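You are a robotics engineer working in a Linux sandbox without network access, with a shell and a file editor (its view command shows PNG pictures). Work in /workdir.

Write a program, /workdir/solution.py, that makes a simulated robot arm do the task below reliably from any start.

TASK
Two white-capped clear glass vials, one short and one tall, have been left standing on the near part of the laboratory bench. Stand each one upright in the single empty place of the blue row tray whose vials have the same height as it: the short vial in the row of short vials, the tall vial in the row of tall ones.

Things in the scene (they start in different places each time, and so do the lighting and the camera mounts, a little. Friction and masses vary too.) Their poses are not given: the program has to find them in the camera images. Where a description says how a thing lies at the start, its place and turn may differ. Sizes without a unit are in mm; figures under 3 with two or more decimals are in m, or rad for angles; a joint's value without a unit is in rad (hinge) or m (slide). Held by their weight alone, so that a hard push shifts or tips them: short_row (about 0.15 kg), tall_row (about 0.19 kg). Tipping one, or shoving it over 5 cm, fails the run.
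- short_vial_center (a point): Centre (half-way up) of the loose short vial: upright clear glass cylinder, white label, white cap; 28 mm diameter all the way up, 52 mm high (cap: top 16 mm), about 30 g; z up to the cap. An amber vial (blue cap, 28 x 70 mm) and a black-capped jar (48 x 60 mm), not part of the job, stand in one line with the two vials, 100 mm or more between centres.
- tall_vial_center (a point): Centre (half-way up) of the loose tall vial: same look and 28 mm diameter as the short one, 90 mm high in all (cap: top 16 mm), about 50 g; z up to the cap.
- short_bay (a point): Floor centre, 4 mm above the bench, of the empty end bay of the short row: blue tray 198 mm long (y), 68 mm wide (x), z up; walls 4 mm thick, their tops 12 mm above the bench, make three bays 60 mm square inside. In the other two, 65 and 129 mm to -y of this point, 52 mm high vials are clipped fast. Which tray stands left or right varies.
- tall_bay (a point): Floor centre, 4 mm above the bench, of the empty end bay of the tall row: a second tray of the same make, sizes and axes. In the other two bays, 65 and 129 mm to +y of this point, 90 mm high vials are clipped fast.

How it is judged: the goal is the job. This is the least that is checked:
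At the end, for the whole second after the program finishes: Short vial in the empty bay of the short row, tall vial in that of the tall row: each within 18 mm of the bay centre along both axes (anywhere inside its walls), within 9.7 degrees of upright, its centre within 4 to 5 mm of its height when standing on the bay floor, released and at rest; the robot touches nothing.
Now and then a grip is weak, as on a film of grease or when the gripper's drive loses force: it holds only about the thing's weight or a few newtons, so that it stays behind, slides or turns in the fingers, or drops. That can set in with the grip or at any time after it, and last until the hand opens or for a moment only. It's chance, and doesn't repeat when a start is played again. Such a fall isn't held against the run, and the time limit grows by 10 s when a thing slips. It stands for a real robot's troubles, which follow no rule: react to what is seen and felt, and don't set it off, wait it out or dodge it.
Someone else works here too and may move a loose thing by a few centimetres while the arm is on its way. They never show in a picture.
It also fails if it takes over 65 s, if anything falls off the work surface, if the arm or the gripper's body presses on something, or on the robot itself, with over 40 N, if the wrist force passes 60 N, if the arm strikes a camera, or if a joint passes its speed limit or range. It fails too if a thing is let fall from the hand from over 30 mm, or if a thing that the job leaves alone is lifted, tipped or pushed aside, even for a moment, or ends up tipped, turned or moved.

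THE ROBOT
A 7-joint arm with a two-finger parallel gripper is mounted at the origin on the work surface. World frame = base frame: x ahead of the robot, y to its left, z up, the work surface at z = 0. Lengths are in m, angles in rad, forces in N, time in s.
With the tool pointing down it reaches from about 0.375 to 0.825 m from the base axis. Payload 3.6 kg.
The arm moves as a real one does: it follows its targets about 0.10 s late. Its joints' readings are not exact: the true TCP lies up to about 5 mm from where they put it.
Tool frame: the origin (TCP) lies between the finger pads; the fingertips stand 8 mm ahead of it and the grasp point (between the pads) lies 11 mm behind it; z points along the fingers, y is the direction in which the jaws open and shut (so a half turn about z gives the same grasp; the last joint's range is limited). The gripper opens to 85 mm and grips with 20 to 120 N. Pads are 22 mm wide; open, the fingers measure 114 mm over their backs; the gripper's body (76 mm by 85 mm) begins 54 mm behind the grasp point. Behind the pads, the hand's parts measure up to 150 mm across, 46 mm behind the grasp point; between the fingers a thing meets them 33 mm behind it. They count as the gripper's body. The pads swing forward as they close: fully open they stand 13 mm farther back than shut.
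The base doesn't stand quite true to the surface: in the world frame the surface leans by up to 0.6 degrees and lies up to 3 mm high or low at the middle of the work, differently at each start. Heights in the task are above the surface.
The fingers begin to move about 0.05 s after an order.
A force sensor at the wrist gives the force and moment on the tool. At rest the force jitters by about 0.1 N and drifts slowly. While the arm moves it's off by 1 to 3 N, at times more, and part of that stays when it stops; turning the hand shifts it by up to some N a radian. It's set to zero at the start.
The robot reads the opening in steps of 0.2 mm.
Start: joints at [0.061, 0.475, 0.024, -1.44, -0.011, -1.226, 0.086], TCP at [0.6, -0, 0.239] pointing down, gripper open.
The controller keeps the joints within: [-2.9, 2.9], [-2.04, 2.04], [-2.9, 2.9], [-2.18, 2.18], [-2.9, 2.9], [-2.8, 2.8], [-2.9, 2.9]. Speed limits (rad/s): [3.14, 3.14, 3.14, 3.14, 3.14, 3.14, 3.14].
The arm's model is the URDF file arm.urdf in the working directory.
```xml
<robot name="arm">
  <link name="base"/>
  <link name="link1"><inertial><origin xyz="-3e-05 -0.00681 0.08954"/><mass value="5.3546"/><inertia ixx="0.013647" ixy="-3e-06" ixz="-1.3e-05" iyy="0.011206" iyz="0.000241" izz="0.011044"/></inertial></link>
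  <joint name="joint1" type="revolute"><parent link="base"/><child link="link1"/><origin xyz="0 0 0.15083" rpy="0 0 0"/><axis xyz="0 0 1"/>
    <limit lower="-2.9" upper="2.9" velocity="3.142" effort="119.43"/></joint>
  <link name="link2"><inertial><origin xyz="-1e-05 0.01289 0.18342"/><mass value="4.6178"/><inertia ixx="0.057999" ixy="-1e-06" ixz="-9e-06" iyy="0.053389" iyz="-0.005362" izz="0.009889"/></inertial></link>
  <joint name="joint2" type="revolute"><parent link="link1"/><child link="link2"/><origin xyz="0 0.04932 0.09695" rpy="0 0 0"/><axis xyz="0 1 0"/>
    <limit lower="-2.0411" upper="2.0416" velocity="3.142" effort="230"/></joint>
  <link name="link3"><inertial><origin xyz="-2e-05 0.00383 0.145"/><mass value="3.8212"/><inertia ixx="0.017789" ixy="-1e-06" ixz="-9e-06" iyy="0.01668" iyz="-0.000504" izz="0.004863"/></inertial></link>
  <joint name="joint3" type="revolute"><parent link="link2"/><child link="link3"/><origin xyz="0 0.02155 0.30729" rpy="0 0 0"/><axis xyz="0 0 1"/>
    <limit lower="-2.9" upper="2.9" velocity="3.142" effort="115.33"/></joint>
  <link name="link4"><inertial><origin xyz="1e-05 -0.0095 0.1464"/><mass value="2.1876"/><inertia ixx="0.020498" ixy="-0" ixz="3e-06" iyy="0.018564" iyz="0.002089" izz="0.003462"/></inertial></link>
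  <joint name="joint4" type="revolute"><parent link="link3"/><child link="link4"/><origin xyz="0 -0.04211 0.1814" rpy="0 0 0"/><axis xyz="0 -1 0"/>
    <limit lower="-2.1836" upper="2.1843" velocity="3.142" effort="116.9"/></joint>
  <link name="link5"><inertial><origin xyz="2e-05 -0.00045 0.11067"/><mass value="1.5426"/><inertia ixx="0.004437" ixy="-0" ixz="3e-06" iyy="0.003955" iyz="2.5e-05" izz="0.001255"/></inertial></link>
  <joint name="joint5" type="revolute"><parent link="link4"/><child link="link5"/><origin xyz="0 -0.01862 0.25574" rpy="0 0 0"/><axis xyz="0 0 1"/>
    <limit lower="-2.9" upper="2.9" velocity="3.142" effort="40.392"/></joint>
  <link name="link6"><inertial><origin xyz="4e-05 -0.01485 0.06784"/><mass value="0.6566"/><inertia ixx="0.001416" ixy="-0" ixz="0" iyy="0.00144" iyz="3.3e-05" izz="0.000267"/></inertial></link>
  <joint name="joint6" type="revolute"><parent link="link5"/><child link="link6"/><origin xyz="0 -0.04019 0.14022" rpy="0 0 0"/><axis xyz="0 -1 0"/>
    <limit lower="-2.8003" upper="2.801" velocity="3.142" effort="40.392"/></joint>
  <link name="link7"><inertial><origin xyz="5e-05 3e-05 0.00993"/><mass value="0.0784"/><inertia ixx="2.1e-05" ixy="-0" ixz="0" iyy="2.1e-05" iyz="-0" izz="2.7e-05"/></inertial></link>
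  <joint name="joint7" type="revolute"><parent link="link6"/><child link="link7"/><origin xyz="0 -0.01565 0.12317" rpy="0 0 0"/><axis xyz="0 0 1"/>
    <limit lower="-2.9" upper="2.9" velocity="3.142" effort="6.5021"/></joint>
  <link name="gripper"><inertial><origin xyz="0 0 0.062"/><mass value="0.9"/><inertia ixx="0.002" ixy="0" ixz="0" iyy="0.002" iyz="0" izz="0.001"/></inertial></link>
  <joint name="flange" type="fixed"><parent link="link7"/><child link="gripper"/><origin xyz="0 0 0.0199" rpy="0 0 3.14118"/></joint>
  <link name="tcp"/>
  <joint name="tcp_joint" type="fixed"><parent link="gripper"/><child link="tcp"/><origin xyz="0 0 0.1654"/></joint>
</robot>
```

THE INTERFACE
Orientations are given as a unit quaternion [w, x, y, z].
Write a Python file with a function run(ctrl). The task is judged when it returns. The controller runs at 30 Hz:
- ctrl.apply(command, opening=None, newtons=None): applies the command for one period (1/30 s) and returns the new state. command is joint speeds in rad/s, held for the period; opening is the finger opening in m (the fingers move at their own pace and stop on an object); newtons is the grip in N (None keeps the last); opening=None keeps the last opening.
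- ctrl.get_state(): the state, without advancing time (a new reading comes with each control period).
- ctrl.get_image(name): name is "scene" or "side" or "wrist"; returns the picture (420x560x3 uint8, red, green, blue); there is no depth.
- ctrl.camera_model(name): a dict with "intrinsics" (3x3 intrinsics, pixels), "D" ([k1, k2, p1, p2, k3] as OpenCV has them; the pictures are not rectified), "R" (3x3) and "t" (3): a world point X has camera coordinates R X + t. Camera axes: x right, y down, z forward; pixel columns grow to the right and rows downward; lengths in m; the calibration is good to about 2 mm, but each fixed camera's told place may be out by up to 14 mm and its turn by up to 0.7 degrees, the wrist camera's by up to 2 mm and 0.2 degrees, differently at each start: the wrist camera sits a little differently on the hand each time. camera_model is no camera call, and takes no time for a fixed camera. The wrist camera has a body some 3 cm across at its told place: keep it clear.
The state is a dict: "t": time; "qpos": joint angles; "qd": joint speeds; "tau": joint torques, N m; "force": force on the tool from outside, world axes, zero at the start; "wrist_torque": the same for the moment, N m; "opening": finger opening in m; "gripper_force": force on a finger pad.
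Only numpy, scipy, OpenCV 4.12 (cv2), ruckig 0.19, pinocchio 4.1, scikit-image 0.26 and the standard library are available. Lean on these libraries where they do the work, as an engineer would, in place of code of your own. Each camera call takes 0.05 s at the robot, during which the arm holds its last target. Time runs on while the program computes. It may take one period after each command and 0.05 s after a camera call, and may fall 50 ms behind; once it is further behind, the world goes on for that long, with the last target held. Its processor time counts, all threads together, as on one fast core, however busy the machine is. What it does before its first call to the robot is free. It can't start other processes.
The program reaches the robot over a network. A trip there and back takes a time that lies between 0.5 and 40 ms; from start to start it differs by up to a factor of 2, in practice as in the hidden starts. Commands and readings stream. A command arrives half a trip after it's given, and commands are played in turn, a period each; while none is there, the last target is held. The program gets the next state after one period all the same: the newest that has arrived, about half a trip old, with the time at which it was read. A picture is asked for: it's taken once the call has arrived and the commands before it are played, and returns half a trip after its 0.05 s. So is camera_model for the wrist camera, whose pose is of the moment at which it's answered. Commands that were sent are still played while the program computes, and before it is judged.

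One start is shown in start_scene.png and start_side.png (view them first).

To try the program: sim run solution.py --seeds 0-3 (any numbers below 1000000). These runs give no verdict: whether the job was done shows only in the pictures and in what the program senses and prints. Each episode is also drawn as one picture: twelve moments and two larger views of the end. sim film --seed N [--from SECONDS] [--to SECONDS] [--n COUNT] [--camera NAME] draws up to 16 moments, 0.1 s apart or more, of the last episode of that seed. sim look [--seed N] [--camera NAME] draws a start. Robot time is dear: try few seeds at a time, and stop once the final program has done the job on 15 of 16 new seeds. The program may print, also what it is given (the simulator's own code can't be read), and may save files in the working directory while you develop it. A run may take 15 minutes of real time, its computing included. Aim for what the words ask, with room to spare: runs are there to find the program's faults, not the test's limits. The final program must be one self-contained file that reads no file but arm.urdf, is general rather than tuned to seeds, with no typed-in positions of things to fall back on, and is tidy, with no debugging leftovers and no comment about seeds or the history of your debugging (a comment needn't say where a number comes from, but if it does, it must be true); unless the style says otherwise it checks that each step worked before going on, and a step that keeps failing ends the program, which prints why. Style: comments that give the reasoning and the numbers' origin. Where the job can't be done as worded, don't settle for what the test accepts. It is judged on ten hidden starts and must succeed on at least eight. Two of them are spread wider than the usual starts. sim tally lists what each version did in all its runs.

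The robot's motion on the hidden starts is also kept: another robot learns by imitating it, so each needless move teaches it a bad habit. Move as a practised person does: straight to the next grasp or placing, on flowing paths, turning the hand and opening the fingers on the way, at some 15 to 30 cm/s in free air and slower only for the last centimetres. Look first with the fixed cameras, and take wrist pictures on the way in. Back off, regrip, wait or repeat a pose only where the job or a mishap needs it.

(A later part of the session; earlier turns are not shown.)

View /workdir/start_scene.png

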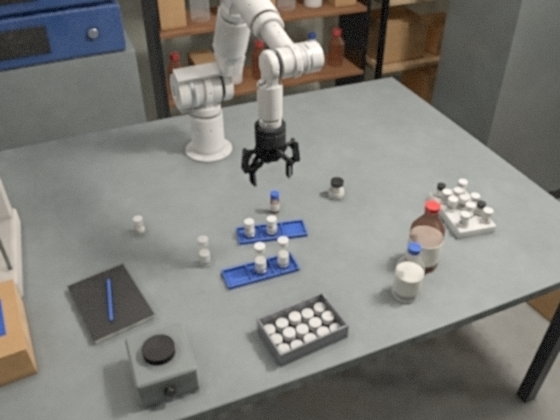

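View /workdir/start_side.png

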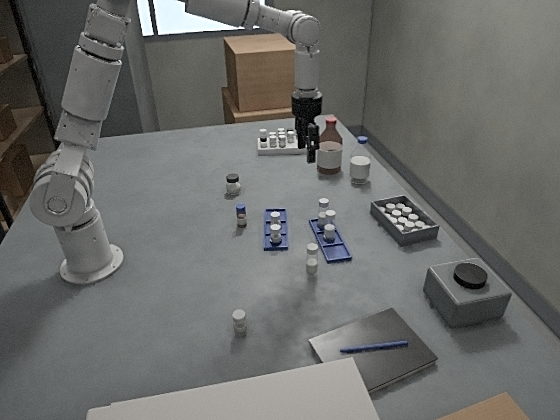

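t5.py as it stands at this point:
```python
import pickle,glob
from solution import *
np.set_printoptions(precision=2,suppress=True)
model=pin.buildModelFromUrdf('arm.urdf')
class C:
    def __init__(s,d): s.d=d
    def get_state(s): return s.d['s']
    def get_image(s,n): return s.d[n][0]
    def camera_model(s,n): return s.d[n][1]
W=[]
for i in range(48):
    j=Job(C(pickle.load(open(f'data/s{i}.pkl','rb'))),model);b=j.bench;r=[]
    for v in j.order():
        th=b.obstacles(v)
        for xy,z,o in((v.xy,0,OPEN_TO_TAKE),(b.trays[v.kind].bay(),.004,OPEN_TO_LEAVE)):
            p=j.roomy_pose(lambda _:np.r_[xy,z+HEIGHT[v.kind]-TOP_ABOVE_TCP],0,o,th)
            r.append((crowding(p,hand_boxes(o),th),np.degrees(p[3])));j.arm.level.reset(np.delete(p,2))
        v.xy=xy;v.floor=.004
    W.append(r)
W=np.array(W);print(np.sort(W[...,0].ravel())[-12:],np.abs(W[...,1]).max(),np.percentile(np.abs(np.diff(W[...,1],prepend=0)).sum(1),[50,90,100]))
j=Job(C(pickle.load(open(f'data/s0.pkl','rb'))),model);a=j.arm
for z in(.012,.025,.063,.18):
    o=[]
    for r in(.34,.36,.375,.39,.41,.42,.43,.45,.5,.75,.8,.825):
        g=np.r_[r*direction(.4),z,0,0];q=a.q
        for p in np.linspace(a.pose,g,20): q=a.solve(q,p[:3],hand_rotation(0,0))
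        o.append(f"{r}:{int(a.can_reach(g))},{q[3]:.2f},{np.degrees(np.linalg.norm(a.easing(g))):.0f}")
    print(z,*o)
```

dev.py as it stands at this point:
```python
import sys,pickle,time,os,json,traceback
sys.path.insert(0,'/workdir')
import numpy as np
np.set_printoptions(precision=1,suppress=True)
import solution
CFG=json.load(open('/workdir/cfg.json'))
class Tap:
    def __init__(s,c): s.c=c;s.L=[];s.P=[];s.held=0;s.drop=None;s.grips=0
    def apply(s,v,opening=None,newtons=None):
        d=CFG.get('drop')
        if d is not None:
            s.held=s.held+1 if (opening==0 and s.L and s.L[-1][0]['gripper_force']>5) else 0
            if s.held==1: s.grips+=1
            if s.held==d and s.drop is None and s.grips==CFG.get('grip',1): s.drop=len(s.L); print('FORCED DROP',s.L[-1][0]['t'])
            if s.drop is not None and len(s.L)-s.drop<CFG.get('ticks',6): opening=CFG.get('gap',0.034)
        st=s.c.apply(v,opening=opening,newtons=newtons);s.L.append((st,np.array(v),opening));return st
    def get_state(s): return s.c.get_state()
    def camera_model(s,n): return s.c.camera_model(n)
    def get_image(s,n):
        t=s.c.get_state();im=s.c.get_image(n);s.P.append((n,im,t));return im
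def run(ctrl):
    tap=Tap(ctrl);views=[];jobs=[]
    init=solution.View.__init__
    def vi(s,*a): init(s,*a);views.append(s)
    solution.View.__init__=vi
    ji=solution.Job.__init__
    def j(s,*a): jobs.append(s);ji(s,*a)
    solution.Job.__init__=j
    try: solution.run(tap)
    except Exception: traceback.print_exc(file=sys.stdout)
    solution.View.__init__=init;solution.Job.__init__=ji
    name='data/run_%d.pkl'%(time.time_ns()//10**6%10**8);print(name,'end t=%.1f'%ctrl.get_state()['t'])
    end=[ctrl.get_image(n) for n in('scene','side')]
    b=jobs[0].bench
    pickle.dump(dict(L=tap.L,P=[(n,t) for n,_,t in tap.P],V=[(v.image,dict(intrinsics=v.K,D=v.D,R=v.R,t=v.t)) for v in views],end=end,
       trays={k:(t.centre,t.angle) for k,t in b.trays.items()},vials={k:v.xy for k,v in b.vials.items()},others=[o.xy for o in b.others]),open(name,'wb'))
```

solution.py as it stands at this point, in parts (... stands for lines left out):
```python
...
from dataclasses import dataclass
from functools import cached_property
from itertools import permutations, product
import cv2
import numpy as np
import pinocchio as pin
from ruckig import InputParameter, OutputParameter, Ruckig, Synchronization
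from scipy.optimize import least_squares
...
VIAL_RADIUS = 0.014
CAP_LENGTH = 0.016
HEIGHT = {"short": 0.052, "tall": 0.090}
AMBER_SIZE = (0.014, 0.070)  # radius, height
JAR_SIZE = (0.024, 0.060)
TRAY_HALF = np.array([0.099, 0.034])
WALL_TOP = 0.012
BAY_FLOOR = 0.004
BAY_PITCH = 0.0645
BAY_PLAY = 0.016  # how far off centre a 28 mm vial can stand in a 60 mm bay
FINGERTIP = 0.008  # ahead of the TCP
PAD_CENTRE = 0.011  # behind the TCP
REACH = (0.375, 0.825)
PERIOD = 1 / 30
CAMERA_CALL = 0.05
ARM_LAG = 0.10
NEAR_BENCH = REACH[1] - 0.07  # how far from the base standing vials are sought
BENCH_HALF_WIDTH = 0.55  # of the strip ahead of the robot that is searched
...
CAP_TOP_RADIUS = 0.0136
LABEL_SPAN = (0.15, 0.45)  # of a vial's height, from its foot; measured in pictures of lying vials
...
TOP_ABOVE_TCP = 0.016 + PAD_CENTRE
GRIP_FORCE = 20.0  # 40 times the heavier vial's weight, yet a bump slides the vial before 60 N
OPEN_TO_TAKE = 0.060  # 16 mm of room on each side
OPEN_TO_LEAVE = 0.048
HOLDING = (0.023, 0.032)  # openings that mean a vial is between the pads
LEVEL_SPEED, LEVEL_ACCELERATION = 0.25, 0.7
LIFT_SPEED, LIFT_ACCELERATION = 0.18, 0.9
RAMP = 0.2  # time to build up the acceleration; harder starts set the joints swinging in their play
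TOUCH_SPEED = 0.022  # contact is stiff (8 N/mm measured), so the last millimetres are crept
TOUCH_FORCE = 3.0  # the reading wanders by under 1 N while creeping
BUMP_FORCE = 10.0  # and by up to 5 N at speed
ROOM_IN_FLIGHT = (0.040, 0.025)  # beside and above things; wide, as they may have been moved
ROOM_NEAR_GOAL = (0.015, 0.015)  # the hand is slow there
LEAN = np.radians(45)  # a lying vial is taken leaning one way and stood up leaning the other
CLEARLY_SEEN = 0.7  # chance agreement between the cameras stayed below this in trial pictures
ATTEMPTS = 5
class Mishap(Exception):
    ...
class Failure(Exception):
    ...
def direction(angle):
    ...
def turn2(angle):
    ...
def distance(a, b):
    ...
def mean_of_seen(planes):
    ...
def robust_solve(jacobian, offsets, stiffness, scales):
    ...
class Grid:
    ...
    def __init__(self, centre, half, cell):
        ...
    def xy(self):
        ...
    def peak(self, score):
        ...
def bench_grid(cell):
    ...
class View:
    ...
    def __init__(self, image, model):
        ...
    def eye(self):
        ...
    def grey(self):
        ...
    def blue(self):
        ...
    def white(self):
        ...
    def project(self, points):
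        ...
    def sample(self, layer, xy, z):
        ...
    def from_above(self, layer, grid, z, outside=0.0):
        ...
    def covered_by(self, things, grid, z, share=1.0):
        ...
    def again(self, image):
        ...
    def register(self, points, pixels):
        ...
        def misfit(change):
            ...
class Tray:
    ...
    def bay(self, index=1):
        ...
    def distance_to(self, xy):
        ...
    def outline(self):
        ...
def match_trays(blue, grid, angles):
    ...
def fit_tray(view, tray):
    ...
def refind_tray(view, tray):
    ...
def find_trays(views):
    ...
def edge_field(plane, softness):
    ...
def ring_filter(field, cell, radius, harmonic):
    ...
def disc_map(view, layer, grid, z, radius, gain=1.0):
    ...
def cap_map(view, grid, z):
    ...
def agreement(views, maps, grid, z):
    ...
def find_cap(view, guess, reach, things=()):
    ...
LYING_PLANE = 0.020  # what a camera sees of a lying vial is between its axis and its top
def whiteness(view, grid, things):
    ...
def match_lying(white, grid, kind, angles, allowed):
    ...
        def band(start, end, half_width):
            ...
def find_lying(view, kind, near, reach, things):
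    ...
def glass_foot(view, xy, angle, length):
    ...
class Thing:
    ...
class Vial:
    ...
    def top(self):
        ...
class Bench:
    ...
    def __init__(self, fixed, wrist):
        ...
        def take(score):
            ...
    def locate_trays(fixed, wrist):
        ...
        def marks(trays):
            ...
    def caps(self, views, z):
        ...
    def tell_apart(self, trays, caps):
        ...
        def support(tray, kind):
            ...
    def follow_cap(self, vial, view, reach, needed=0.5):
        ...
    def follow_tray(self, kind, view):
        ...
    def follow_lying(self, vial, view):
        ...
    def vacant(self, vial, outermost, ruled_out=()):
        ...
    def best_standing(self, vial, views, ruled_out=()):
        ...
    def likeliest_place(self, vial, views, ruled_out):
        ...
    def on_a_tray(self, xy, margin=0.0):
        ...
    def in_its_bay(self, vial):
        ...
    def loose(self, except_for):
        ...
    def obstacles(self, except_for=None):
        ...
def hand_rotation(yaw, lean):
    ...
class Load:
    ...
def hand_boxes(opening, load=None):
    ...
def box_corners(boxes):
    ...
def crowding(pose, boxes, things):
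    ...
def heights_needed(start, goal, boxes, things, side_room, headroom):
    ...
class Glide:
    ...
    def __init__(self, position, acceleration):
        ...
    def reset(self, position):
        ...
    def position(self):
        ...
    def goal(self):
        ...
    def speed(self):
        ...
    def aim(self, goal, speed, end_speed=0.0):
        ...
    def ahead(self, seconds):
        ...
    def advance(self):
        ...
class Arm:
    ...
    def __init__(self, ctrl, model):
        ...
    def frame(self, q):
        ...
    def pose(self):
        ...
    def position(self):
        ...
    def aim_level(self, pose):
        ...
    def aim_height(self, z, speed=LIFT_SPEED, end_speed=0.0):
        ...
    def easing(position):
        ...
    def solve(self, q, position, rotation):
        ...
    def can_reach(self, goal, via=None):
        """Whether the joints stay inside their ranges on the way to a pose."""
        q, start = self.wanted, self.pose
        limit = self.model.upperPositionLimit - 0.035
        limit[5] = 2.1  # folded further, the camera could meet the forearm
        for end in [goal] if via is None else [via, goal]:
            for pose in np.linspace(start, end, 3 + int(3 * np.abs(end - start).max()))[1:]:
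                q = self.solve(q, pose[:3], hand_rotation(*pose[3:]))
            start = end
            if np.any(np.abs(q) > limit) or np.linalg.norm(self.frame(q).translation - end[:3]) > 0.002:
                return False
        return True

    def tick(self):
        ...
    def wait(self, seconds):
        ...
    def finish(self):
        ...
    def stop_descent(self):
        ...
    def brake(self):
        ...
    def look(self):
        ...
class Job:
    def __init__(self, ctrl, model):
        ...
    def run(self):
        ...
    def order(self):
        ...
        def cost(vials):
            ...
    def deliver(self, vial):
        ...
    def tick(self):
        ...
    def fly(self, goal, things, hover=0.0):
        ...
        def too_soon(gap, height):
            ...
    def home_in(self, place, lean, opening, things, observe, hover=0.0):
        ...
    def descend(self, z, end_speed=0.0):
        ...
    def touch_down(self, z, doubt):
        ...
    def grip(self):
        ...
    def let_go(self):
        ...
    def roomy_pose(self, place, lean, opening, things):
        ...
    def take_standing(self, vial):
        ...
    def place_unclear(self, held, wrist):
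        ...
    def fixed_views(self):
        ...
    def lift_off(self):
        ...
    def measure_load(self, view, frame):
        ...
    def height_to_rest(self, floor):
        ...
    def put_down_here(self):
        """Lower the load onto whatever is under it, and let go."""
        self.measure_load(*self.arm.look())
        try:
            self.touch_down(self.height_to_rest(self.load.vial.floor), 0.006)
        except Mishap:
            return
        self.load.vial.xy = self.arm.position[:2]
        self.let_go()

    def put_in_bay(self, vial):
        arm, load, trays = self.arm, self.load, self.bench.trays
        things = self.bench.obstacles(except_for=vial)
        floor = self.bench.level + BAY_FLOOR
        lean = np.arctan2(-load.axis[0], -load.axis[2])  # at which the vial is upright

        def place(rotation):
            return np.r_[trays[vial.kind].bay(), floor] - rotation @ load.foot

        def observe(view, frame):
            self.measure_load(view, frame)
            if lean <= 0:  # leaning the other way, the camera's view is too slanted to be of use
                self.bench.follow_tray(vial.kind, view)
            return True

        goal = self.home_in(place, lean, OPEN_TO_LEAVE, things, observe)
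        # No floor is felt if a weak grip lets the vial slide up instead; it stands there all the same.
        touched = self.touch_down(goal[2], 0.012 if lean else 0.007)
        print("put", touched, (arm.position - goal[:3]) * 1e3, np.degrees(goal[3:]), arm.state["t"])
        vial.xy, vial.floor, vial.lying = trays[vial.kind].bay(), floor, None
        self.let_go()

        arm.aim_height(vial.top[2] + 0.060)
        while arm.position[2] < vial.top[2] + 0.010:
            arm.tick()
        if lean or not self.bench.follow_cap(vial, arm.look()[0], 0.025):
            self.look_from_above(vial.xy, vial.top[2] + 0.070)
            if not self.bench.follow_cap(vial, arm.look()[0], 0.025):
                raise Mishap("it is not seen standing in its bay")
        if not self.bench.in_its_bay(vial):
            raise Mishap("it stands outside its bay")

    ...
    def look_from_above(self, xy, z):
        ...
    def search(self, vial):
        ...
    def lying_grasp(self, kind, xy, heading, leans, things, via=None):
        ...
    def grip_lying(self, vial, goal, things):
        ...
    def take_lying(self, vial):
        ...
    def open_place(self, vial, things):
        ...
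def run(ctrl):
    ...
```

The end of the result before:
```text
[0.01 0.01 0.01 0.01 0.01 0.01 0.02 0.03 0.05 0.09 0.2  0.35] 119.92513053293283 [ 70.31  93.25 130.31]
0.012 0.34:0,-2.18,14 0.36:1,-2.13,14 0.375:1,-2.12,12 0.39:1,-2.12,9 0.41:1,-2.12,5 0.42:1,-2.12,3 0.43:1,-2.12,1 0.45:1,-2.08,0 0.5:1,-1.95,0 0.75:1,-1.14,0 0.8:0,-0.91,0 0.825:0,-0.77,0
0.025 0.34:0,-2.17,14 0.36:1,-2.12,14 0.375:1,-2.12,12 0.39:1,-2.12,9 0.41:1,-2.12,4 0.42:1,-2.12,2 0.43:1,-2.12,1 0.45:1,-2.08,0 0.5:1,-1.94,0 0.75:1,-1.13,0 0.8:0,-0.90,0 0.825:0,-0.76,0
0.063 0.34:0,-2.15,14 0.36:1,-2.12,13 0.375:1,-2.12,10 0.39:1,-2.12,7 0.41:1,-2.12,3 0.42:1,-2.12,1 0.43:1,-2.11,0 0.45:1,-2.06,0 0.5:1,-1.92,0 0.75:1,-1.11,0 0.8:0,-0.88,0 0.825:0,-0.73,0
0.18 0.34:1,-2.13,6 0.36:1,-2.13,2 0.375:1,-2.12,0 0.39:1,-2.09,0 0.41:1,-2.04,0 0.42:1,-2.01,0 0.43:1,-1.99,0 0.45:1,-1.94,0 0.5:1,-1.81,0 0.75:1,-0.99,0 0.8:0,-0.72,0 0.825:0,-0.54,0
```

```bash
cd /workdir; python - <<'E'
s=open('solution.py').read()
a="            for pose in np.linspace(start, end, 3 + int(3 * np.abs(end - start).max()))[1:]:"
assert a in s
s=s.replace(a,"            for pose in np.linspace(start, end, 3 + int(np.max(np.abs(end - start) * [25, 25, 25, 3, 3])))[1:]:")
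s=s.replace("np.random","np.random")
open('solution.py','w').write(s)
E
cat >> t5.py <<'E'
for i,k in zip(*np.nonzero(W[...,0]>.04)): print(i,k,W[i,k])
E
python t5.py
```

```text
[0.01 0.01 0.01 0.01 0.01 0.01 0.01 0.03 0.05 0.09 0.2  0.35] 80.29963245815308 [ 70.04  80.29 130.31]
0.012 0.34:0,-2.18,14 0.36:1,-2.13,14 0.375:1,-2.12,12 0.39:1,-2.12,9 0.41:1,-2.12,5 0.42:1,-2.12,3 0.43:1,-2.12,1 0.45:1,-2.08,0 0.5:1,-1.95,0 0.75:1,-1.14,0 0.8:1,-0.91,0 0.825:1,-0.77,0
0.025 0.34:0,-2.17,14 0.36:1,-2.12,14 0.375:1,-2.12,12 0.39:1,-2.12,9 0.41:1,-2.12,4 0.42:1,-2.12,2 0.43:1,-2.12,1 0.45:1,-2.08,0 0.5:1,-1.94,0 0.75:1,-1.13,0 0.8:1,-0.90,0 0.825:1,-0.76,0
0.063 0.34:0,-2.15,14 0.36:1,-2.12,13 0.375:1,-2.12,10 0.39:1,-2.12,7 0.41:1,-2.12,3 0.42:1,-2.12,1 0.43:1,-2.11,0 0.45:1,-2.06,0 0.5:1,-1.92,0 0.75:1,-1.11,0 0.8:1,-0.88,0 0.825:1,-0.73,0
0.18 0.34:1,-2.13,6 0.36:1,-2.13,2 0.375:1,-2.12,0 0.39:1,-2.09,0 0.41:1,-2.04,0 0.42:1,-2.01,0 0.43:1,-1.99,0 0.45:1,-1.94,0 0.5:1,-1.81,0 0.75:1,-0.99,0 0.8:1,-0.72,0 0.825:1,-0.54,0
12 1 [ 0.2  40.31]
26 2 [ 0.05 79.97]
36 0 [ 0.09 39.96]
38 2 [  0.35 -40.04]
```

```bash
cd /workdir; python - <<'E'
import re
s=open('solution.py').read()
s=re.sub(r'\n +print\("(cap|tray|lying|survey|took|hand|put|gripped lying)",.*','',s)
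s=re.sub(r'\n +how = .*','',s)
s=s.replace("touched = self.touch_down","self.touch_down")
open('solution.py','w').write(s)
d=open('dev.py').read()
d=d.replace("class Tap:",'''def wrap(o,n,f):
    g=getattr(o,n)
    def h(*a,**k):
        r=g(*a,**k);f(r,*a);return r
    setattr(o,n,h)
B,J=solution.Bench,solution.Job
wrap(B,'follow_cap',lambda r,b,v,*a:print('  cap',r,v.top*1e3))
wrap(B,'follow_lying',lambda r,b,v,*a:print('  lying',r,v.xy*1e3,v.lying and round(np.degrees(v.lying)%360)))
wrap(B,'likeliest_place',lambda r,*a:print('  survey',r*1e3))
wrap(J,'grip',lambda r,j:print('  grip',j.arm.position*1e3,np.degrees(j.arm.pose[3:]),'%.1f'%j.arm.state['t']))
wrap(J,'touch_down',lambda r,j,z,d:print('  touch',r,'%.1f'%((j.arm.position[2]-z)*1e3),np.degrees(j.arm.pose[3:]),'%.1f'%j.arm.state['t']))
wrap(J,'measure_load',lambda r,j,*a:print('  foot %.1f F %.1f'%(j.load.foot[2]*1e3,j.arm.state['gripper_force'])))
class Tap:''',1)
open('dev.py','w').write(d)
E
sed -n '/^# -* the bench/,$p' solution.py
```

```bash
cd /workdir; echo '{"drop":44,"grip":1,"ticks":3,"gap":0.032}' > cfg.json; sim run dev.py --seeds 15-18 | grep -v drawn; echo '{"drop":20,"grip":2,"ticks":3,"gap":0.032}' > cfg.json; sim run dev.py --seeds 19-21| grep -v drawn
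```

```text
# ----------------------------------------------------------------------------------- the bench

@dataclass
class Thing:
    """An upright cylinder standing on the bench, as something to keep clear of."""
    xy: np.ndarray
    radius: float
    top: float


@dataclass
class Vial:
    kind: str
    xy: np.ndarray
    score: float  # how well the cameras agreed on it
    floor: float = 0.0  # height of what it stands on
    lost: bool = False  # has to be searched for
    lying: float | None = None  # direction from foot to cap, if it is on its side

    @property
    def top(self):
        return np.r_[self.xy, self.floor + HEIGHT[self.kind]]


class Bench:
    """What is known of the things on the bench."""

    def __init__(self, fixed, wrist):
        self.grid = bench_grid(0.003)
        self.level = 0.0  # the bench's height in the arm's readings, known once a vial is gripped
        views = [*fixed, wrist]
        trays = self.locate_trays(fixed, wrist)
        caps = {kind: self.caps(views, HEIGHT[kind] + BAY_FLOOR / 2) for kind in HEIGHT}
        self.trays = self.tell_apart(trays, caps)

        # Loose things stand on the near part of the bench and not in a tray. That leaves out the
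        # boxes of other white-capped vials at the rim of the arm's reach.
        radius = distance(self.grid.xy, (0, 0))
        free = (radius > REACH[0] - 0.05) & (radius < NEAR_BENCH)
        for tray in trays:
            free &= tray.distance_to(self.grid.xy) > 0.010

        def take(score):
            xy, value = self.grid.peak(score * free)
            free[distance(self.grid.xy, xy) < 0.06] = False
            return xy, value

        # The tall vial goes first, because the top of its white filling can pass for a short cap.
        self.vials = {}
        for kind in ("tall", "short"):
            self.vials[kind] = Vial(kind, *take(caps[kind]))
        amber = [disc_map(v, v.blue, self.grid, AMBER_SIZE[1], AMBER_SIZE[0], gain=200) for v in views]
        jar = [disc_map(v, v.grey, self.grid, JAR_SIZE[1], JAR_SIZE[0], gain=-0.3) for v in views]
        self.others = [Thing(take(agreement(views, maps, self.grid, size[1]))[0], *size)
                       for maps, size in ((amber, AMBER_SIZE), (jar, JAR_SIZE))]

    @staticmethod
    def locate_trays(fixed, wrist):
        """The wrist camera is the best calibrated, so it places the trays, and the trays then
        serve as marks to correct the fixed cameras, which are out by up to 3 cm at the bench."""
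        rough = find_trays([*fixed, wrist])
        exact = [refind_tray(wrist, tray) for tray in rough]

        def marks(trays):
            return np.array([[*tray.bay(i), WALL_TOP / 2] for tray in trays for i in (-1, 1)])

        for view in fixed:
            pairs = [(tray, refind_tray(view, tray)) for tray in exact if tray]
            pairs = [pair for pair in pairs if pair[1]]
            if pairs:
                true, seen = zip(*pairs)
                view.register(marks(true), view.project(marks(seen)))
        trays = [a or refind_tray(fixed[0], b) or refind_tray(fixed[1], b) for a, b in zip(exact, rough)]
        if not all(trays):
            raise Failure("two blue trays were not found")
        return trays

    def caps(self, views, z):
        return agreement(views, [cap_map(view, self.grid, z) for view in views], self.grid, z)

    def tell_apart(self, trays, caps):
        """Choose the short and tall row, and their empty ends, that best explain the caps seen."""
        def support(tray, kind):
            cells = [np.round((tray.bay(i) - self.grid.origin) / self.grid.cell).astype(int) for i in (-1, 0, 1)]
            far, middle, empty = (caps[kind][row, column] for column, row in np.clip(cells, 0, self.grid.size - 1))
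            return far + middle - empty

        options = [{"short": Tray(a.centre, a.angle + flip_a), "tall": Tray(b.centre, b.angle + flip_b)}
                   for a, b in (trays, trays[::-1]) for flip_a, flip_b in product((0, np.pi), repeat=2)]
        return max(options, key=lambda option: sum(support(tray, kind) for kind, tray in option.items()))

    def follow_cap(self, vial, view, reach, needed=0.5):
        """Update a standing vial from a close wrist picture; whether its cap was seen."""
        top, seen = find_cap(view, vial.top, reach, self.obstacles(except_for=vial))
        if seen < needed or abs(top[2] - vial.top[2]) > 0.012:
            return False
        vial.xy, vial.floor = top[:2], top[2] - HEIGHT[vial.kind]
        return True

    def follow_tray(self, kind, view):
        """Update a tray from a wrist picture: by its rim, or by its middle vial if its ends are hidden."""
        tray = self.trays[kind]
        self.trays[kind] = refind_tray(view, tray)
        if self.trays[kind] is None:
            top, seen = find_cap(view, np.r_[tray.centre, self.level + BAY_FLOOR + HEIGHT[kind]], BAY_PITCH / 2)
            self.trays[kind] = Tray(top[:2], tray.angle) if seen > 0.65 else tray

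    def follow_lying(self, vial, view):
        xy, angle, score = find_lying(view, vial.kind, vial.xy, 0.14, self.obstacles(except_for=vial))
        if score < 0.48:
            return False
        vial.xy, vial.lying = xy, angle
        return True

    def vacant(self, vial, outermost, ruled_out=()):
        """The cells within reach that nothing else is known to stand on."""
        radius = distance(self.grid.xy, (0, 0))
        cells = (radius > REACH[0] - 0.05) & (radius < outermost)
        for thing in self.obstacles(vial) + [Thing(xy, 0.02, 1.0) for xy in ruled_out]:
            if thing.top > WALL_TOP:
                cells &= distance(self.grid.xy, thing.xy) > thing.radius + VIAL_RADIUS
        return cells

    def best_standing(self, vial, views, ruled_out=()):
        return self.grid.peak(self.caps(views, HEIGHT[vial.kind]) * self.vacant(vial, NEAR_BENCH, ruled_out))

    def likeliest_place(self, vial, views, ruled_out):
        """Where on the whole bench a lost vial seems to stand or lie, by all three cameras."""
        standing, standing_score = self.best_standing(vial, views, ruled_out)
        white = mean_of_seen([whiteness(view, self.grid, self.obstacles(vial)) for view in views])
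        lying, _, lying_score = match_lying(white, self.grid, vial.kind, np.radians(np.arange(0, 360, 20)),
                                            self.vacant(vial, REACH[1] + 0.02, ruled_out))
        # In trials a real vial scored about 0.85 standing or 0.5 lying, and chance up to 0.7 or 0.2.
        return standing if standing_score > lying_score + 0.35 else lying

    def on_a_tray(self, xy, margin=0.0):
        return any(tray.distance_to(xy) <= margin for tray in self.trays.values())

    def in_its_bay(self, vial):
        tray = self.trays[vial.kind]
        return np.abs((vial.xy - tray.bay()) @ turn2(tray.angle)).max() < BAY_PLAY + 0.003

    def loose(self, except_for):
        """The loose things, which must not even be brushed."""
        return self.others + [Thing(v.xy, VIAL_RADIUS, v.top[2]) for v in self.vials.values() if v is not except_for]

    def obstacles(self, except_for=None):
        things = self.loose(except_for)
        for kind, tray in self.trays.items():
            things += [Thing(tray.bay(i), VIAL_RADIUS, BAY_FLOOR + HEIGHT[kind]) for i in (-1, 0)]
            things += [Thing(tray.centre + arm, 0.002, WALL_TOP) for arm in tray.outline()[0][::2]]
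        return things


# ------------------------------------------------------------------------------------ the hand

def hand_rotation(yaw, lean):
    """Tool axes in the world. Positive lean points the fingers back, away from the camera's side."""
    return pin.rpy.rpyToMatrix(np.pi, lean, yaw)


@dataclass
class Load:
    """A vial in the hand, in the tool frame."""
    vial: Vial
    foot: np.ndarray
    axis: np.ndarray  # from foot to cap


def hand_boxes(opening, load=None):
    """Boxes (low corner, high corner) in the tool frame around the parts of the hand, from the
    task's sizes, and around the two ends of its load."""
    fingers, knuckles = opening / 2 + 0.0145, max(opening / 2 + 0.033, 0.064)
    boxes = [[(-0.012, -fingers, -0.030), (0.012, fingers, FINGERTIP)],
             [(-0.020, -knuckles, -0.100), (0.020, knuckles, -0.030)],
             [(-0.043, -0.043, -0.300), (0.043, 0.043, -0.065)],
             [(0.060, -0.030, -0.155), (0.100, 0.010, -0.115)]]  # the wrist camera
    if load:
        for along in (VIAL_RADIUS, HEIGHT[load.vial.kind] - VIAL_RADIUS):
            centre = load.foot + along * load.axis
            boxes.append([centre - VIAL_RADIUS, centre + VIAL_RADIUS])
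    return np.array(boxes)


def box_corners(boxes):
    return np.stack([boxes[:, choice, range(3)] for choice in product((0, 1), repeat=3)], axis=1)


def crowding(pose, boxes, things):
    """0 when the hand has 25 mm of room all round, rising to 1 and more where it would touch."""
    rotation, position = hand_rotation(*pose[3:]), np.asarray(pose[:3])
    near = [t for t in things if distance(t.xy, position) < 0.3]
    cost = 0.0
    if near:
        # Each thing is tested at points around its top and half way up.
        rim = direction(np.linspace(0, 2 * np.pi, 10, endpoint=False)).T
        shape = np.array([[*spoke, level] for level in (0.5, 1) for spoke in rim])
        size = np.array([[t.radius, t.radius, t.top] for t in near])
        points = np.array([[*t.xy, 0] for t in near])[:, None] + size[:, None] * shape
        local = ((points - position) @ rotation)[:, :, None]
        gap = np.linalg.norm(np.maximum(np.maximum(boxes[:, 0] - local, local - boxes[:, 1]), 0), axis=-1).min((1, 2))
        # Tray walls are below the fingertips, where 10 mm is room enough.
        cost = np.max(np.clip(1 - gap / np.where(size[:, 2] > WALL_TOP, 0.025, 0.010), 0, 1) ** 2)
    # The bottles and boxes beyond the arm's reach are not mapped, so the hand keeps inside it.
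    corners = box_corners(boxes) @ rotation.T + position
    beyond = max(distance(corners, (0, 0)).max() - REACH[1], np.abs(corners[..., 1]).max() - BENCH_HALF_WIDTH)
    return cost + 0.6 * np.clip(beyond / 0.04 + 0.5, 0, 1) ** 2


def heights_needed(start, goal, boxes, things, side_room, headroom):
    """For a straight flight: the distances at which parts of the hand come near a thing, and the
    TCP heights that clear it there."""
    corners = np.concatenate([box_corners(boxes) @ hand_rotation(0, lean).T
                              for lean in np.linspace(start[4], goal[4], 3)])
    reach, drop = distance(corners, (0, 0)).max(1), -corners[..., 2].min(1)
    length = distance(goal, start)
    heading = (goal[:2] - start[:2]) / max(length, 1e-6)
    offset = np.array([t.xy for t in things]) - start[:2]
    along = np.clip(offset @ heading, 0, length)
    aside = distance(offset - along[:, None] * heading, (0, 0))[:, None]
    within = np.array([t.radius for t in things])[:, None] + reach + side_room
    first = np.maximum(along[:, None] - np.sqrt(np.maximum(within ** 2 - aside ** 2, 0)), 0)
    height = np.array([t.top for t in things])[:, None] + drop + headroom
    return np.r_[0, first[aside < within]], np.r_[drop.max() + headroom, height[aside < within]]


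# ------------------------------------------------------------------------------------- the arm

class Glide:
    """A jerk-limited move of a few coordinates whose goal may change at any time."""

    def __init__(self, position, acceleration):
        count = len(position)
        self.otg, self.input, self.output = Ruckig(count, PERIOD), InputParameter(count), OutputParameter(count)
        self.input.max_acceleration = acceleration
        self.input.max_jerk = [a / RAMP for a in acceleration]
        self.input.synchronization = Synchronization.Phase
        self.input.max_velocity = [1.0] * count
        self.reset(position)

    def reset(self, position):
        self.input.current_position = self.input.target_position = list(position)
        self.input.current_velocity = self.input.current_acceleration = [0.0] * len(position)
        self.input.target_velocity = [0.0] * len(position)
        self.time_left = 0.0

    @property
    def position(self):
        return np.array(self.input.current_position)

    @property
    def goal(self):
        return np.array(self.input.target_position)

    @property
    def speed(self):
        return np.array(self.input.current_velocity)

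    def aim(self, goal, speed, end_speed=0.0):
        self.input.target_position, self.input.max_velocity = list(goal), list(speed)
        self.input.target_velocity = [end_speed] * len(goal)
        self.time_left = np.inf

    def ahead(self, seconds):
        return np.array(self.output.trajectory.at_time(self.output.time + min(seconds, self.time_left))[0])

    def advance(self):
        self.otg.update(self.input, self.output)
        self.output.pass_to_input(self.input)
        self.time_left = max(self.output.trajectory.duration - self.output.time, 0.0)


class Arm:
    """Moves the hand. Level travel and height glide separately, so that overlapping them in time
    rounds the corners of the path."""

    def __init__(self, ctrl, model):
        self.ctrl, self.model, self.data = ctrl, model, model.createData()
        self.tcp = model.getFrameId("tcp")
        self.state = ctrl.get_state()
        self.q = np.array(self.state["qpos"])
        self.home, self.wanted = self.q.copy(), self.q.copy()
        frame = self.frame(self.q)
        self.camera = ctrl.camera_model("wrist")
        self.mount = pin.SE3(np.array(self.camera["R"]), np.array(self.camera["t"])) * frame
        x, y, z = frame.translation
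        yaw = np.arctan2(frame.rotation[1, 0], frame.rotation[0, 0])
        self.level = Glide([x, y, yaw, 0.0], [LEVEL_ACCELERATION, LEVEL_ACCELERATION, 4.0, 3.0])
        self.lift = Glide([z], [LIFT_ACCELERATION])
        self.askew = pin.log3(frame.rotation @ hand_rotation(yaw, 0).T)
        self.offset, self.offset_weight = np.zeros(7), np.full(7, 4.0)
        self.sent = [(self.state["t"], *self.q)]
        self.opening = self.state["opening"]

    def frame(self, q):
        pin.framesForwardKinematics(self.model, self.data, np.asarray(q))
        return self.data.oMf[self.tcp].copy()

    @property
    def pose(self):
        """The pose being commanded; the arm is about 0.1 s behind it."""
        return np.insert(self.level.position, 2, self.lift.position)

    @property
    def position(self):
        return self.frame(self.state["qpos"]).translation

    def aim_level(self, pose):
        # The axes move in step, so limiting the faster one limits the speed along the line.
        way = np.abs(pose[:2] - self.pose[:2]) + 1e-6
        speed = max(LEVEL_SPEED * way.max() / np.hypot(*way), np.abs(self.level.speed[:2]).max())
        # Turning a leaning hand swings the whole wrist about, which asks more of the joints.
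        leaning = max(abs(pose[4]), abs(self.pose[4])) > 0.1
        self.level.aim(np.delete(pose, 2), [speed, speed, 1.1 if leaning else 1.7, 1.0])
< truncated lines 315-503 >
...e)` updates what the place rests on from a wrist picture.
        Up to 10 mm is corrected during the descent. If someone has moved the thing further, the
        hand goes over to its new place and looks again."""
        arm = self.arm
        for _ in range(3):
            flown = self.roomy_pose(place, lean, opening, things)
            self.fly(flown, things, hover)
            if not observe(*arm.look()):
                arm.finish()  # a finger may have been in the way
                if not observe(*arm.look()):
                    raise Mishap("it is not where it was seen")
            goal = np.r_[place(hand_rotation(*flown[3:])), flown[3:]]
            if distance(goal, flown) < 0.010:
                arm.aim_level(goal)
                return goal
        raise Mishap("its place keeps changing")

    def descend(self, z, end_speed=0.0):
        arm = self.arm
        arm.aim_height(z, end_speed=end_speed)
        while arm.lift.time_left > PERIOD:
            self.tick()
            if arm.state["force"][2] > BUMP_FORCE:
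                arm.stop_descent()
                return False
        return True

    def touch_down(self, z, doubt):
        """Go down to about height z, creeping through the doubtful part; whether something was felt."""
        arm = self.arm
        if arm.pose[2] > z + doubt + 0.003 and not self.descend(z + doubt, -TOUCH_SPEED):
            return True
        arm.aim_height(z - doubt, TOUCH_SPEED)
        forces = [arm.state["force"][2]]
        while arm.lift.time_left or len(forces) < 6:
            self.tick()
            forces.append(arm.state["force"][2])
            if forces[-1] - np.median(forces) > TOUCH_FORCE:
                arm.stop_descent()
                return True
        return False

    def grip(self):
        arm = self.arm
        arm.opening = 0.0
        for _ in range(45):
            before = arm.state["opening"]
            arm.tick()
            if before < HOLDING[0] or (before < HOLDING[1] and before - arm.state["opening"] < 0.0005):
                break
        if not HOLDING[0] < arm.state["opening"] < HOLDING[1]:
            arm.opening = OPEN_TO_TAKE
            raise Mishap("the fingers did not close on it")

    def let_go(self):
        self.load = None
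        self.arm.opening = OPEN_TO_LEAVE
        for _ in range(45):
            self.arm.tick()
            if self.arm.state["opening"] > HOLDING[1]:
                return
        raise Failure("the fingers do not open")

    def roomy_pose(self, place, lean, opening, things):
        """The hand's pose for the TCP position `place(rotation)`. A standing vial is round, so the
        hand turns only as far as it must to clear the neighbours."""
        boxes = hand_boxes(opening)
        best, best_cost = None, np.inf
        for turn in sorted(np.radians(np.arange(-180, 181, 10)), key=abs):
            cost = 0.04 * abs(turn)
            if cost >= best_cost:
                break
            yaw = self.arm.level.goal[2] + turn
            pose = np.r_[place(hand_rotation(yaw, lean)), yaw, lean]
            cost += crowding(pose, boxes, things)
            if cost < best_cost and self.arm.can_reach(pose):
                best, best_cost = pose, cost
        if best is None:
            raise Failure("the arm cannot reach the place")
        return best

    # Taking a vial and putting it down.

    def take_standing(self, vial):
        arm, bench = self.arm, self.bench
        arm.opening = OPEN_TO_TAKE
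        vial.lost = True  # should anything go wrong from here on
        goal = self.home_in(lambda _: vial.top - [0, 0, TOP_ABOVE_TCP], 0.0, OPEN_TO_TAKE, bench.obstacles(vial),
                            observe=lambda view, _: bench.follow_cap(vial, view, 0.06),
                            hover=vial.top[2] + FINGERTIP + 0.015)
        for _ in range(3):
            if not self.descend(goal[2]):
                raise Mishap("the hand met something on the way down to it")
            self.grip()
            self.load = Load(vial, np.array([0, 0, HEIGHT[vial.kind] - TOP_ABOVE_TCP]), np.array([0, 0, -1.0]))
            view, frame = arm.look()
            self.measure_load(view, frame)
            self.place_unclear(vial, view)
            vial.floor = arm.position[2] - self.load.foot[2]
            if not bench.on_a_tray(vial.xy):
                bench.level = vial.floor
            vial.lost = False  # one that stays behind now is still standing here
            if self.lift_off():
                vial.lost = True
                return
            print(f"The {vial.kind} vial: the grip is weak, so it is set down and gripped again.")
            arm.brake()
            self.put_down_here()
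            if arm.position[2] > vial.top[2] - 0.005:
                raise Mishap("it slid out of the fingers")
            vial.lost = True
        raise Mishap("the grip stays weak")

    def place_unclear(self, held, wrist):
        """The hand may have hidden the other vial at the start. It is elsewhere now, so look again."""
        held.score = 1.0
        for vial in self.bench.vials.values():
            if vial.score < CLEARLY_SEEN:
                xy, score = self.bench.best_standing(vial, [*self.fixed_views(), wrist])
                if score > vial.score:
                    vial.xy, vial.score = xy, score

    def fixed_views(self):
        return [view.again(self.ctrl.get_image(name)) for name, view in self.fixed.items()]

    def lift_off(self):
        """Start lifting straight up; whether the vial comes along, by pad force and by sight."""
        arm = self.arm
        start, foot = arm.position[2], self.load.foot[2]
        arm.aim_height(start + 0.08)
        while arm.position[2] < start + 0.008:
            self.tick()
            if arm.state["gripper_force"] < GRIP_FORCE / 3:
                return False
        self.measure_load(*arm.look())
        return self.load.foot[2] < foot + 0.005

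    def measure_load(self, view, frame):
        """See how far a vial held by the cap hangs below the TCP, as it may slide between the pads."""
        load = self.load
        if load.axis[2] > -0.99:
            return
        fits = [find_cap(view, frame.translation + [0, 0, TOP_ABOVE_TCP - slide], 0.008)
                for slide in np.arange(0, 0.033, 0.008)]
        top, seen = max(fits, key=lambda fit: fit[1])
        if seen > 0.45:
            load.foot[2] = frame.translation[2] - top[2] + HEIGHT[load.vial.kind]

    def height_to_rest(self, floor):
        """The TCP height at which the load's foot touches that floor, whether it stands or lies."""
        rotation = hand_rotation(*self.arm.pose[3:])
        return floor - (rotation @ self.load.foot)[2] + VIAL_RADIUS * np.hypot(*(rotation @ self.load.axis)[:2])

    def put_down_here(self):
        """Lower the load onto whatever is under it, and let go."""
        self.measure_load(*self.arm.look())
        try:
            self.touch_down(self.height_to_rest(self.load.vial.floor), 0.006)
        except Mishap:
            return
        self.load.vial.xy = self.arm.position[:2]
        self.let_go()

    def put_in_bay(self, vial):
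        arm, load, trays = self.arm, self.load, self.bench.trays
        things = self.bench.obstacles(except_for=vial)
        floor = self.bench.level + BAY_FLOOR
        lean = np.arctan2(-load.axis[0], -load.axis[2])  # at which the vial is upright

        def place(rotation):
            return np.r_[trays[vial.kind].bay(), floor] - rotation @ load.foot

        def observe(view, frame):
            self.measure_load(view, frame)
            if lean <= 0:  # leaning the other way, the camera's view is too slanted to be of use
                self.bench.follow_tray(vial.kind, view)
            return True

        goal = self.home_in(place, lean, OPEN_TO_LEAVE, things, observe)
        # No floor is felt if a weak grip lets the vial slide up instead; it stands there all the same.
        self.touch_down(goal[2], 0.012 if lean else 0.007)
        vial.xy, vial.floor, vial.lying = trays[vial.kind].bay(), floor, None
        self.let_go()

        arm.aim_height(vial.top[2] + 0.060)
        while arm.position[2] < vial.top[2] + 0.010:
            arm.tick()
        if lean or not self.bench.follow_cap(vial, arm.look()[0], 0.025):
            self.look_from_above(vial.xy, vial.top[2] + 0.070)
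            if not self.bench.follow_cap(vial, arm.look()[0], 0.025):
                raise Mishap("it is not seen standing in its bay")
        if not self.bench.in_its_bay(vial):
            raise Mishap("it stands outside its bay")

    # Mishaps.

    def look_from_above(self, xy, z):
        """Stop over a place with the hand upright and 3 cm back, which keeps the fingers out of the way."""
        arm = self.arm
        xy = xy * np.clip(np.linalg.norm(xy), REACH[0] + 0.03, REACH[1] - 0.03) / np.linalg.norm(xy)
        goal = self.roomy_pose(lambda rotation: np.r_[xy, z] - 0.03 * rotation[:, 0], 0.0, arm.opening, [])
        self.fly(goal, self.bench.obstacles(), hover=z)
        arm.finish()
        arm.wait(ARM_LAG)

    def search(self, vial):
        """Find a vial again, standing or lying, and wait until it is still."""
        arm, bench = self.arm, self.bench
        arm.opening = OPEN_TO_TAKE
        vial.floor, vial.lying = bench.level, None
        watched, ruled_out = np.full(2, np.inf), []
        for _ in range(14):
            if distance(vial.xy, watched) > 0.05:
                watched = vial.xy
                self.look_from_above(watched, 0.15)
            else:
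                arm.wait(0.3)
            view, before = arm.look()[0], vial.xy
            if bench.follow_cap(vial, view, 0.07, needed=0.62):
                vial.lying = None
                if distance(vial.xy, before) < 0.004:
                    return
            elif bench.follow_lying(vial, view):
                if distance(vial.xy, before) < 0.0035 and distance(vial.xy, watched) <= 0.05:
                    return
            else:
                vial.xy = bench.likeliest_place(vial, [*self.fixed_views(), view], ruled_out)
                if distance(vial.xy, watched) <= 0.05:
                    ruled_out.append(vial.xy)
        raise Failure(f"the {vial.kind} vial is not to be found at rest within reach")

    def lying_grasp(self, kind, xy, heading, leans, things, via=None):
        """The least crowded reachable pose that takes a lying vial, and its crowding.

        Upright, the pads take its middle. Leaning, the hand is over the cap end, so that a quarter
        turn about the jaw axis stands the vial up with the hand still above it."""
        options = []
        for lean, half_turns in product(leans, range(-3, 4)):
            yaw = heading % (2 * np.pi) + half_turns * np.pi
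            if lean and (lean > 0) != (half_turns % 2 == 0):
                continue
            # The pads' lowest edge goes 4 mm above the bench, 10 mm below the vial's axis.
            along = 0.22 * HEIGHT[kind] - 0.004 if lean else 0.0
            edge = np.r_[xy + along * direction(heading), self.bench.level + 0.004]
            pose = np.r_[edge - hand_rotation(yaw, lean) @ [0.011 * np.sign(lean), 0, FINGERTIP], yaw, lean]
            # Leaning forwards now leaves the camera on the upper side at the bay.
            effort = 0.02 * abs(yaw - self.arm.pose[3]) + 0.05 * (lean < 0)
            options.append((crowding(pose, hand_boxes(OPEN_TO_LEAVE), things), effort, pose))
        for crowded, _, pose in sorted(options, key=lambda option: option[0] + option[1]):
            if self.arm.can_reach(pose, via):
                return pose, crowded
        return None, np.inf

    def grip_lying(self, vial, goal, things):
        arm = self.arm
        arm.opening = OPEN_TO_LEAVE
        self.fly(goal, things, hover=goal[2] + 0.040)
        # The fingertips may land on a tray wall. They then rise a little, as they swing forward to close.
        if self.touch_down(goal[2] + 0.008, 0.008):
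            arm.aim_height(arm.pose[2] + 0.002)
            arm.finish()
        self.grip()
        axis = np.r_[direction(vial.lying), 0]
        foot = np.r_[vial.xy, self.bench.level + VIAL_RADIUS] - HEIGHT[vial.kind] / 2 * axis
        rotation = hand_rotation(*goal[3:])
        self.load = Load(vial, (foot - arm.position) @ rotation, axis @ rotation)

    def take_lying(self, vial):
        """Take a lying vial with the hand leaning. Where there is no room or reach for that, it is
        first laid on open bench."""
        things = self.bench.obstacles(except_for=vial)
        for _ in range(3):
            goal, crowded = self.lying_grasp(vial.kind, vial.xy, vial.lying, (LEAN, -LEAN), things)
            if crowded < 0.3 and not self.bench.on_a_tray(vial.xy, VIAL_RADIUS - 0.005):
                return self.grip_lying(vial, goal, things)
            goal, crowded = self.lying_grasp(vial.kind, vial.xy, vial.lying, (0.0,), self.bench.loose(vial))
            if crowded > 0.9:
                raise Failure(f"the {vial.kind} vial lies where the hand cannot get at it")
            self.grip_lying(vial, goal, things)
            goal = self.open_place(vial, things)
            self.fly(goal, things)
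            self.touch_down(self.height_to_rest(self.bench.level) + 0.002, 0.010)
            vial.xy = goal[:2]
            self.let_go()
            self.search(vial)
            if vial.lying is None:
                return self.take_standing(vial)
        raise Mishap("it does not stay where it is laid")

    def open_place(self, vial, things):
        """The nearest pose at which to lay the load so that a leaning hand can take it."""
        pose = self.arm.pose
        spots = [radius * direction(bearing) for radius in np.arange(REACH[0] + 0.05, REACH[1] - 0.15, 0.04)
                 for bearing in np.radians(np.arange(-30, 31, 6))]
        spots = [xy for xy in spots if min(distance(t.xy, xy) - t.radius for t in things) > 0.075
                 and not self.bench.on_a_tray(xy)]
        turns = np.radians(np.arange(-180, 181, 30))
        for xy, turn in sorted(product(spots, turns), key=lambda o: distance(o[0], pose) + 0.05 * abs(o[1])):
            # A leaning wrist must stay well out from the base, so the cap may not point at it.
            if direction(vial.lying + turn) @ xy < 0:
                continue
            goal = np.r_[xy, pose[2], pose[3] + turn, 0]
            if self.arm.can_reach(goal) and self.lying_grasp(vial.kind, xy, vial.lying + turn, (LEAN, -LEAN),
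                                                              things, via=goal)[1] < 0.05:
                return goal
        raise Failure("there is no open bench on which to lay the vial")


def run(ctrl):
    model = pin.buildModelFromUrdf("arm.urdf")
    try:
        Job(ctrl, model).run()
        print("Both vials stand in their bays.")
    except Failure as failure:
        print(f"Stopped: {failure}.")
```

```text
seed 15: stopped at 8.02 s: the force at the wrist passed 60 N (8.02 s, 0.33 s of it while the program computed)
  peaks (forces smoothed over 0.04 s; joint_speed as a share of its limit): {'wrist_N': 64.4, 'joint_speed': 0.51}
  printed:
      cap True [ 413. -145.   52.]
      grip [ 412.1 -146.    24.4] [-19.6   0. ] 2.8
      foot 28.6 F 19.9
      foot 28.2 F 19.7
    FORCED DROP 4.2833
    The short vial: it slipped out of the fingers.
      cap False [497.3   1.6  47.8]
      lying True [528.  38.] 46
      cap False [528.   38.   47.8]
      lying True [529.  37.] 44
      touch True 38.9 [-136.5    0. ] 8.0
seed 16: ran (16.73 s, 0.28 s of it while the program computed)
  peaks (forces smoothed over 0.04 s; joint_speed as a share of its limit): {'wrist_N': 17.62, 'joint_speed': 0.34}; upsets: ['short_vial was moved 20 mm at 1.4 s']
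  printed:
      cap True [507.  308.6  50.2]
      cap True [507.6 308.7  50.3]
      grip [507.9 309.2  23.2] [0. 0.] 3.6
      foot 23.2 F 20.3
    The short vial: the grip is weak, so it is set down and gripped again.
      foot 23.2 F 1.1
      touch False -3.8 [0. 0.] 4.5
      grip [506.2 308.   21.4] [0. 0.] 5.1
      foot 21.1 F 20.1
      foot 21.5 F 20.1
      foot 22.2 F 20.2
      touch True -0.1 [50.  0.] 8.3
      cap True [520.2 -56.3  58.3]
      cap True [555.  158.1  89.3]
      grip [555.3 158.3  62.4] [50.  0.] 11.2
      foot 63.3 F 20.6
      foot 62.3 F 20.4
      foot 62.7 F 18.7
      touch True 0.4 [80.  0.] 14.3
      cap True [666.5 -44.2  94.5]
    Both vials stand in their bays.
    data/run_16394769.pkl end t=15.3
seed 17: ran (38.88 s, 0.9 s of it while the program computed)
  peaks (forces smoothed over 0.04 s; joint_speed as a share of its limit): {'wrist_N': 14.5, 'joint_speed': 0.55}
  printed:
      cap True [512.  -60.7  88.3]
      grip [513.  -61.5  62.7] [-39.7   0. ] 2.4
      foot 63.4 F 20.6
      foot 63.4 F 20.4
    FORCED DROP 3.8833
    The tall vial: it slipped out of the fingers.
      cap False [ 623.9 -215.2   89.4]
      lying True [ 704.9 -241.2] 344
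      cap False [ 704.9 -241.2   89.4]
      lying True [ 717.9 -192.2] 344
      cap False [ 717.9 -192.2   89.4]
      lying True [ 726.9 -161.2] 344
      cap False [ 726.9 -161.2   89.4]
      lying True [820.9 -63.2] 345
      cap False [820.9 -63.2  89.4]
      lying True [ 727.9 -158.2] 344
      cap False [ 727.9 -158.2   89.4]
      lying True [ 727.9 -159.2] 342
      touch False -7.2 [162.   0.] 15.4
      grip [ 728.1 -159.5   11.9] [162.   0.] 15.6
      touch True -1.8 [102.   0.] 18.6
      cap False [ 518.3 -168.4   89.4]
      lying True [ 518.3 -168.4] 282
      touch False -7.2 [102. -45.] 22.7
      grip [ 521. -182.   17.] [102. -45.] 23.0
      foot 44.2 F 23.3
      touch True -3.8 [-58.  45.] 28.2
      cap True [ 634.5 -222.4   92. ]
      cap True [ 448.6 -320.6   48.3]
      grip [ 449.1 -321.    21.6] [-58.   0.] 32.8
      foot 25.2 F 20.1
      foot 24.9 F 19.8
      foot 25.2 F 19.8
      touch True 3.8 [-58.   0.] 36.5
      cap True [520.  144.6  56.3]
    Both vials stand in their bays.
    data/run_16409512.pkl end t=37.5
seed 18: ran (34.08 s, 0.49 s of it while the program computed)
  peaks (forces smoothed over 0.04 s; joint_speed as a share of its limit): {'wrist_N': 12.45, 'joint_speed': 0.54}; upsets: ['short_vial was moved 35 mm at 1.0 s']
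  printed:
      cap True [471.6  50.5  52.4]
      cap True [473.3  50.5  54.2]
      grip [474.4  47.5  27.4] [-49.9   0. ] 3.2
      foot 26.2 F 20.1
      foot 26.3 F 19.7
    FORCED DROP 4.7333
    The short vial: it slipped out of the fingers.
      cap False [666.8 -18.   53.2]
      lying True [581.3  10.8] 346
      cap False [581.3  10.8  53.2]
      lying True [590.8   9. ] 166
      cap False [590.8   9.   53.2]
      lying True [590.8   9. ] 166
      touch False -7.6 [-13.5   0. ] 10.1
      grip [590.9   8.2  13. ] [-13.5   0. ] 10.4
      touch True -2.2 [-103.5    0. ] 12.7
      cap False [585.    0.   53.2]
      lying True [583.6   6.6] 258
      cap False [583.6   6.6  53.2]
      lying True [583.6   6.6] 258
      touch False -7.7 [-102.   45.] 17.2
      grip [582.    1.7  18.3] [-102.   45.] 17.5
      foot 24.2 F 22.9
      touch True -9.4 [-92. -45.] 21.6
      cap True [705.6 -36.5  58.7]
      cap True [ 319.1 -327.2   92.2]
      cap True [ 319.2 -324.    87.2]
      grip [ 319.4 -324.    60.4] [-92.  -0.] 27.7
      foot 61.1 F 20.2
      foot 61.1 F 19.8
      foot 61.7 F 19.8
      touch True 1.8 [-92.  -0.] 31.6
      cap True [638.9 174.8  97.6]
    Both vials stand in their bays.
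    data/run_16407216.pkl end t=32.7
4 run
seed 19: ran (30.17 s, 0.47 s of it while the program computed)
  peaks (forces smoothed over 0.04 s; joint_speed as a share of its limit): {'wrist_N': 7.79, 'joint_speed': 0.53}
  printed:
      cap True [493.8  75.2  48.6]
      grip [493.3  74.4  21.3] [0.3 0. ] 2.4
      foot 23.3 F 20.1
      foot 23.7 F 19.7
      foot 24.6 F 19.8
      touch True -1.8 [40.3  0. ] 5.1
      cap True [701.8 -75.   59.1]
      cap True [ 459.3 -180.6   88.9]
      cap True [ 458.5 -180.8   84.8]
      grip [ 458.6 -181.2   57.8] [40.3  0. ] 8.8
      foot 62.4 F 20.2
      foot 62.6 F 19.8
    FORCED DROP 9.4667
    The tall vial: it slipped out of the fingers.
      cap False [ 464.9 -176.    85.4]
      lying True [ 411.9 -133. ] 136
      cap False [ 411.9 -133.    85.4]
      lying True [ 411.9 -134. ] 136
      touch False -7.6 [-43.5   0. ] 15.5
      grip [ 411.7 -134.2    7.3] [-43.5   0. ] 15.8
      touch True -1.4 [-133.5    0. ] 18.4
      cap False [ 404.2 -131.3   85.4]
      lying True [ 407.2 -132.3] 46
      touch False -7.7 [-133.5  -45. ] 22.5
      grip [ 416.1 -122.7   12.7] [-133.5  -45. ] 22.8
      foot 43.4 F 22.6
      touch True 2.3 [-133.5   45. ] 26.5
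      cap True [695.6  74.   92.9]
    Both vials stand in their bays.
    data/run_16442139.pkl end t=28.8
seed 20: ran (28.53 s, 0.41 s of it while the program computed)
  peaks (forces smoothed over 0.04 s; joint_speed as a share of its limit): {'wrist_N': 13.2, 'joint_speed': 0.49}; upsets: ['short_vial was moved 26 mm at 0.7 s']
  printed:
      cap True [465.9 114.   88.1]
      grip [465.8 113.1  60.8] [-0.  0.] 2.5
      foot 62.7 F 20.9
      foot 62.2 F 20.6
      foot 62.2 F 20.6
      touch True 0.7 [-50.   0.] 4.9
      cap True [575.7  94.6  92.3]
      cap True [442.1 -47.6  52.7]
      cap True [441.6 -46.9  51.4]
      grip [441.8 -48.3  24.7] [-50.   0.] 8.3
      foot 25.0 F 20.0
      foot 24.8 F 19.7
    FORCED DROP 8.9917
    The short vial: it slipped out of the fingers.
      cap False [462.5 -55.4  51.7]
      lying True [425.5 -69.4] 214
      cap False [425.5 -69.4  51.7]
      lying True [425.5 -69.4] 214
      touch False -7.8 [-145.5    0. ] 13.8
      grip [425.4 -69.7  11.5] [-145.5    0. ] 14.1
      touch True -2.4 [-85.5   0. ] 16.2
      cap False [465.    0.   51.7]
      lying True [463.   3.] 274
      cap False [463.    3.   51.7]
      lying True [463.   3.] 276
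      touch False -7.7 [-84.  45.] 20.8
      grip [463.2  -2.   17. ] [-84.  45.] 21.1
      foot 24.2 F 14.8
      touch True -1.5 [-74. -45.] 24.9
      cap True [545.7 -93.7  57.7]
    Both vials stand in their bays.
    data/run_16439012.pkl end t=27.1
seed 21: ran (35.36 s, 0.68 s of it while the program computed)
  peaks (forces smoothed over 0.04 s; joint_speed as a share of its limit): {'wrist_N': 15.39, 'joint_speed': 0.74}
  printed:
      cap True [493.5   2.5  90.7]
      grip [494.7   2.4  63.8] [0. 0.] 2.1
      foot 63.0 F 20.4
    The tall vial: the grip is weak, so it is set down and gripped again.
      foot 62.2 F 1.4
      touch False -4.3 [0. 0.] 3.0
      grip [492.7   3.2  62.2] [0. 0.] 3.7
      foot 60.7 F 20.8
      foot 61.0 F 20.8
    FORCED DROP 4.3583
    The tall vial: it slipped out of the fingers.
      cap False [526.6 -23.6  91.9]
      lying True [583.6   7.4] 51
      cap False [583.6   7.4  91.9]
      lying True [586.6   3.4] 51
      cap False [586.6   3.4  91.9]
      lying True [586.6   3.4] 51
      touch False -7.4 [51.  0.] 10.1
      grip [587.2   3.4  13.9] [51.  0.] 10.3
      touch True 0.2 [51.  0.] 13.0
      cap False [425.    0.   91.9]
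      lying True [428.  -2.] 51
      cap False [428.   -2.   91.9]
      lying True [428.  -2.] 51
      touch False -7.8 [-129.  -45.] 19.6
      grip [436.4   8.3  19.2] [-129.  -45.] 19.9
      foot 43.5 F 22.7
      touch True -2.9 [-129.   45.] 24.0
      cap True [ 639.6 -133.9   91.7]
      cap True [ 471.4 -286.5   52.2]
      grip [ 471.8 -287.1   25.4] [-129.    0.] 28.7
      foot 24.3 F 20.3
      foot 24.4 F 19.8
      foot 24.7 F 19.8
      touch True -3.9 [-129.    0.] 32.9
      cap True [558.7 246.5  53.1]
    Both vials stand in their bays.
    data/run_16448352.pkl end t=34.0
3 run
```

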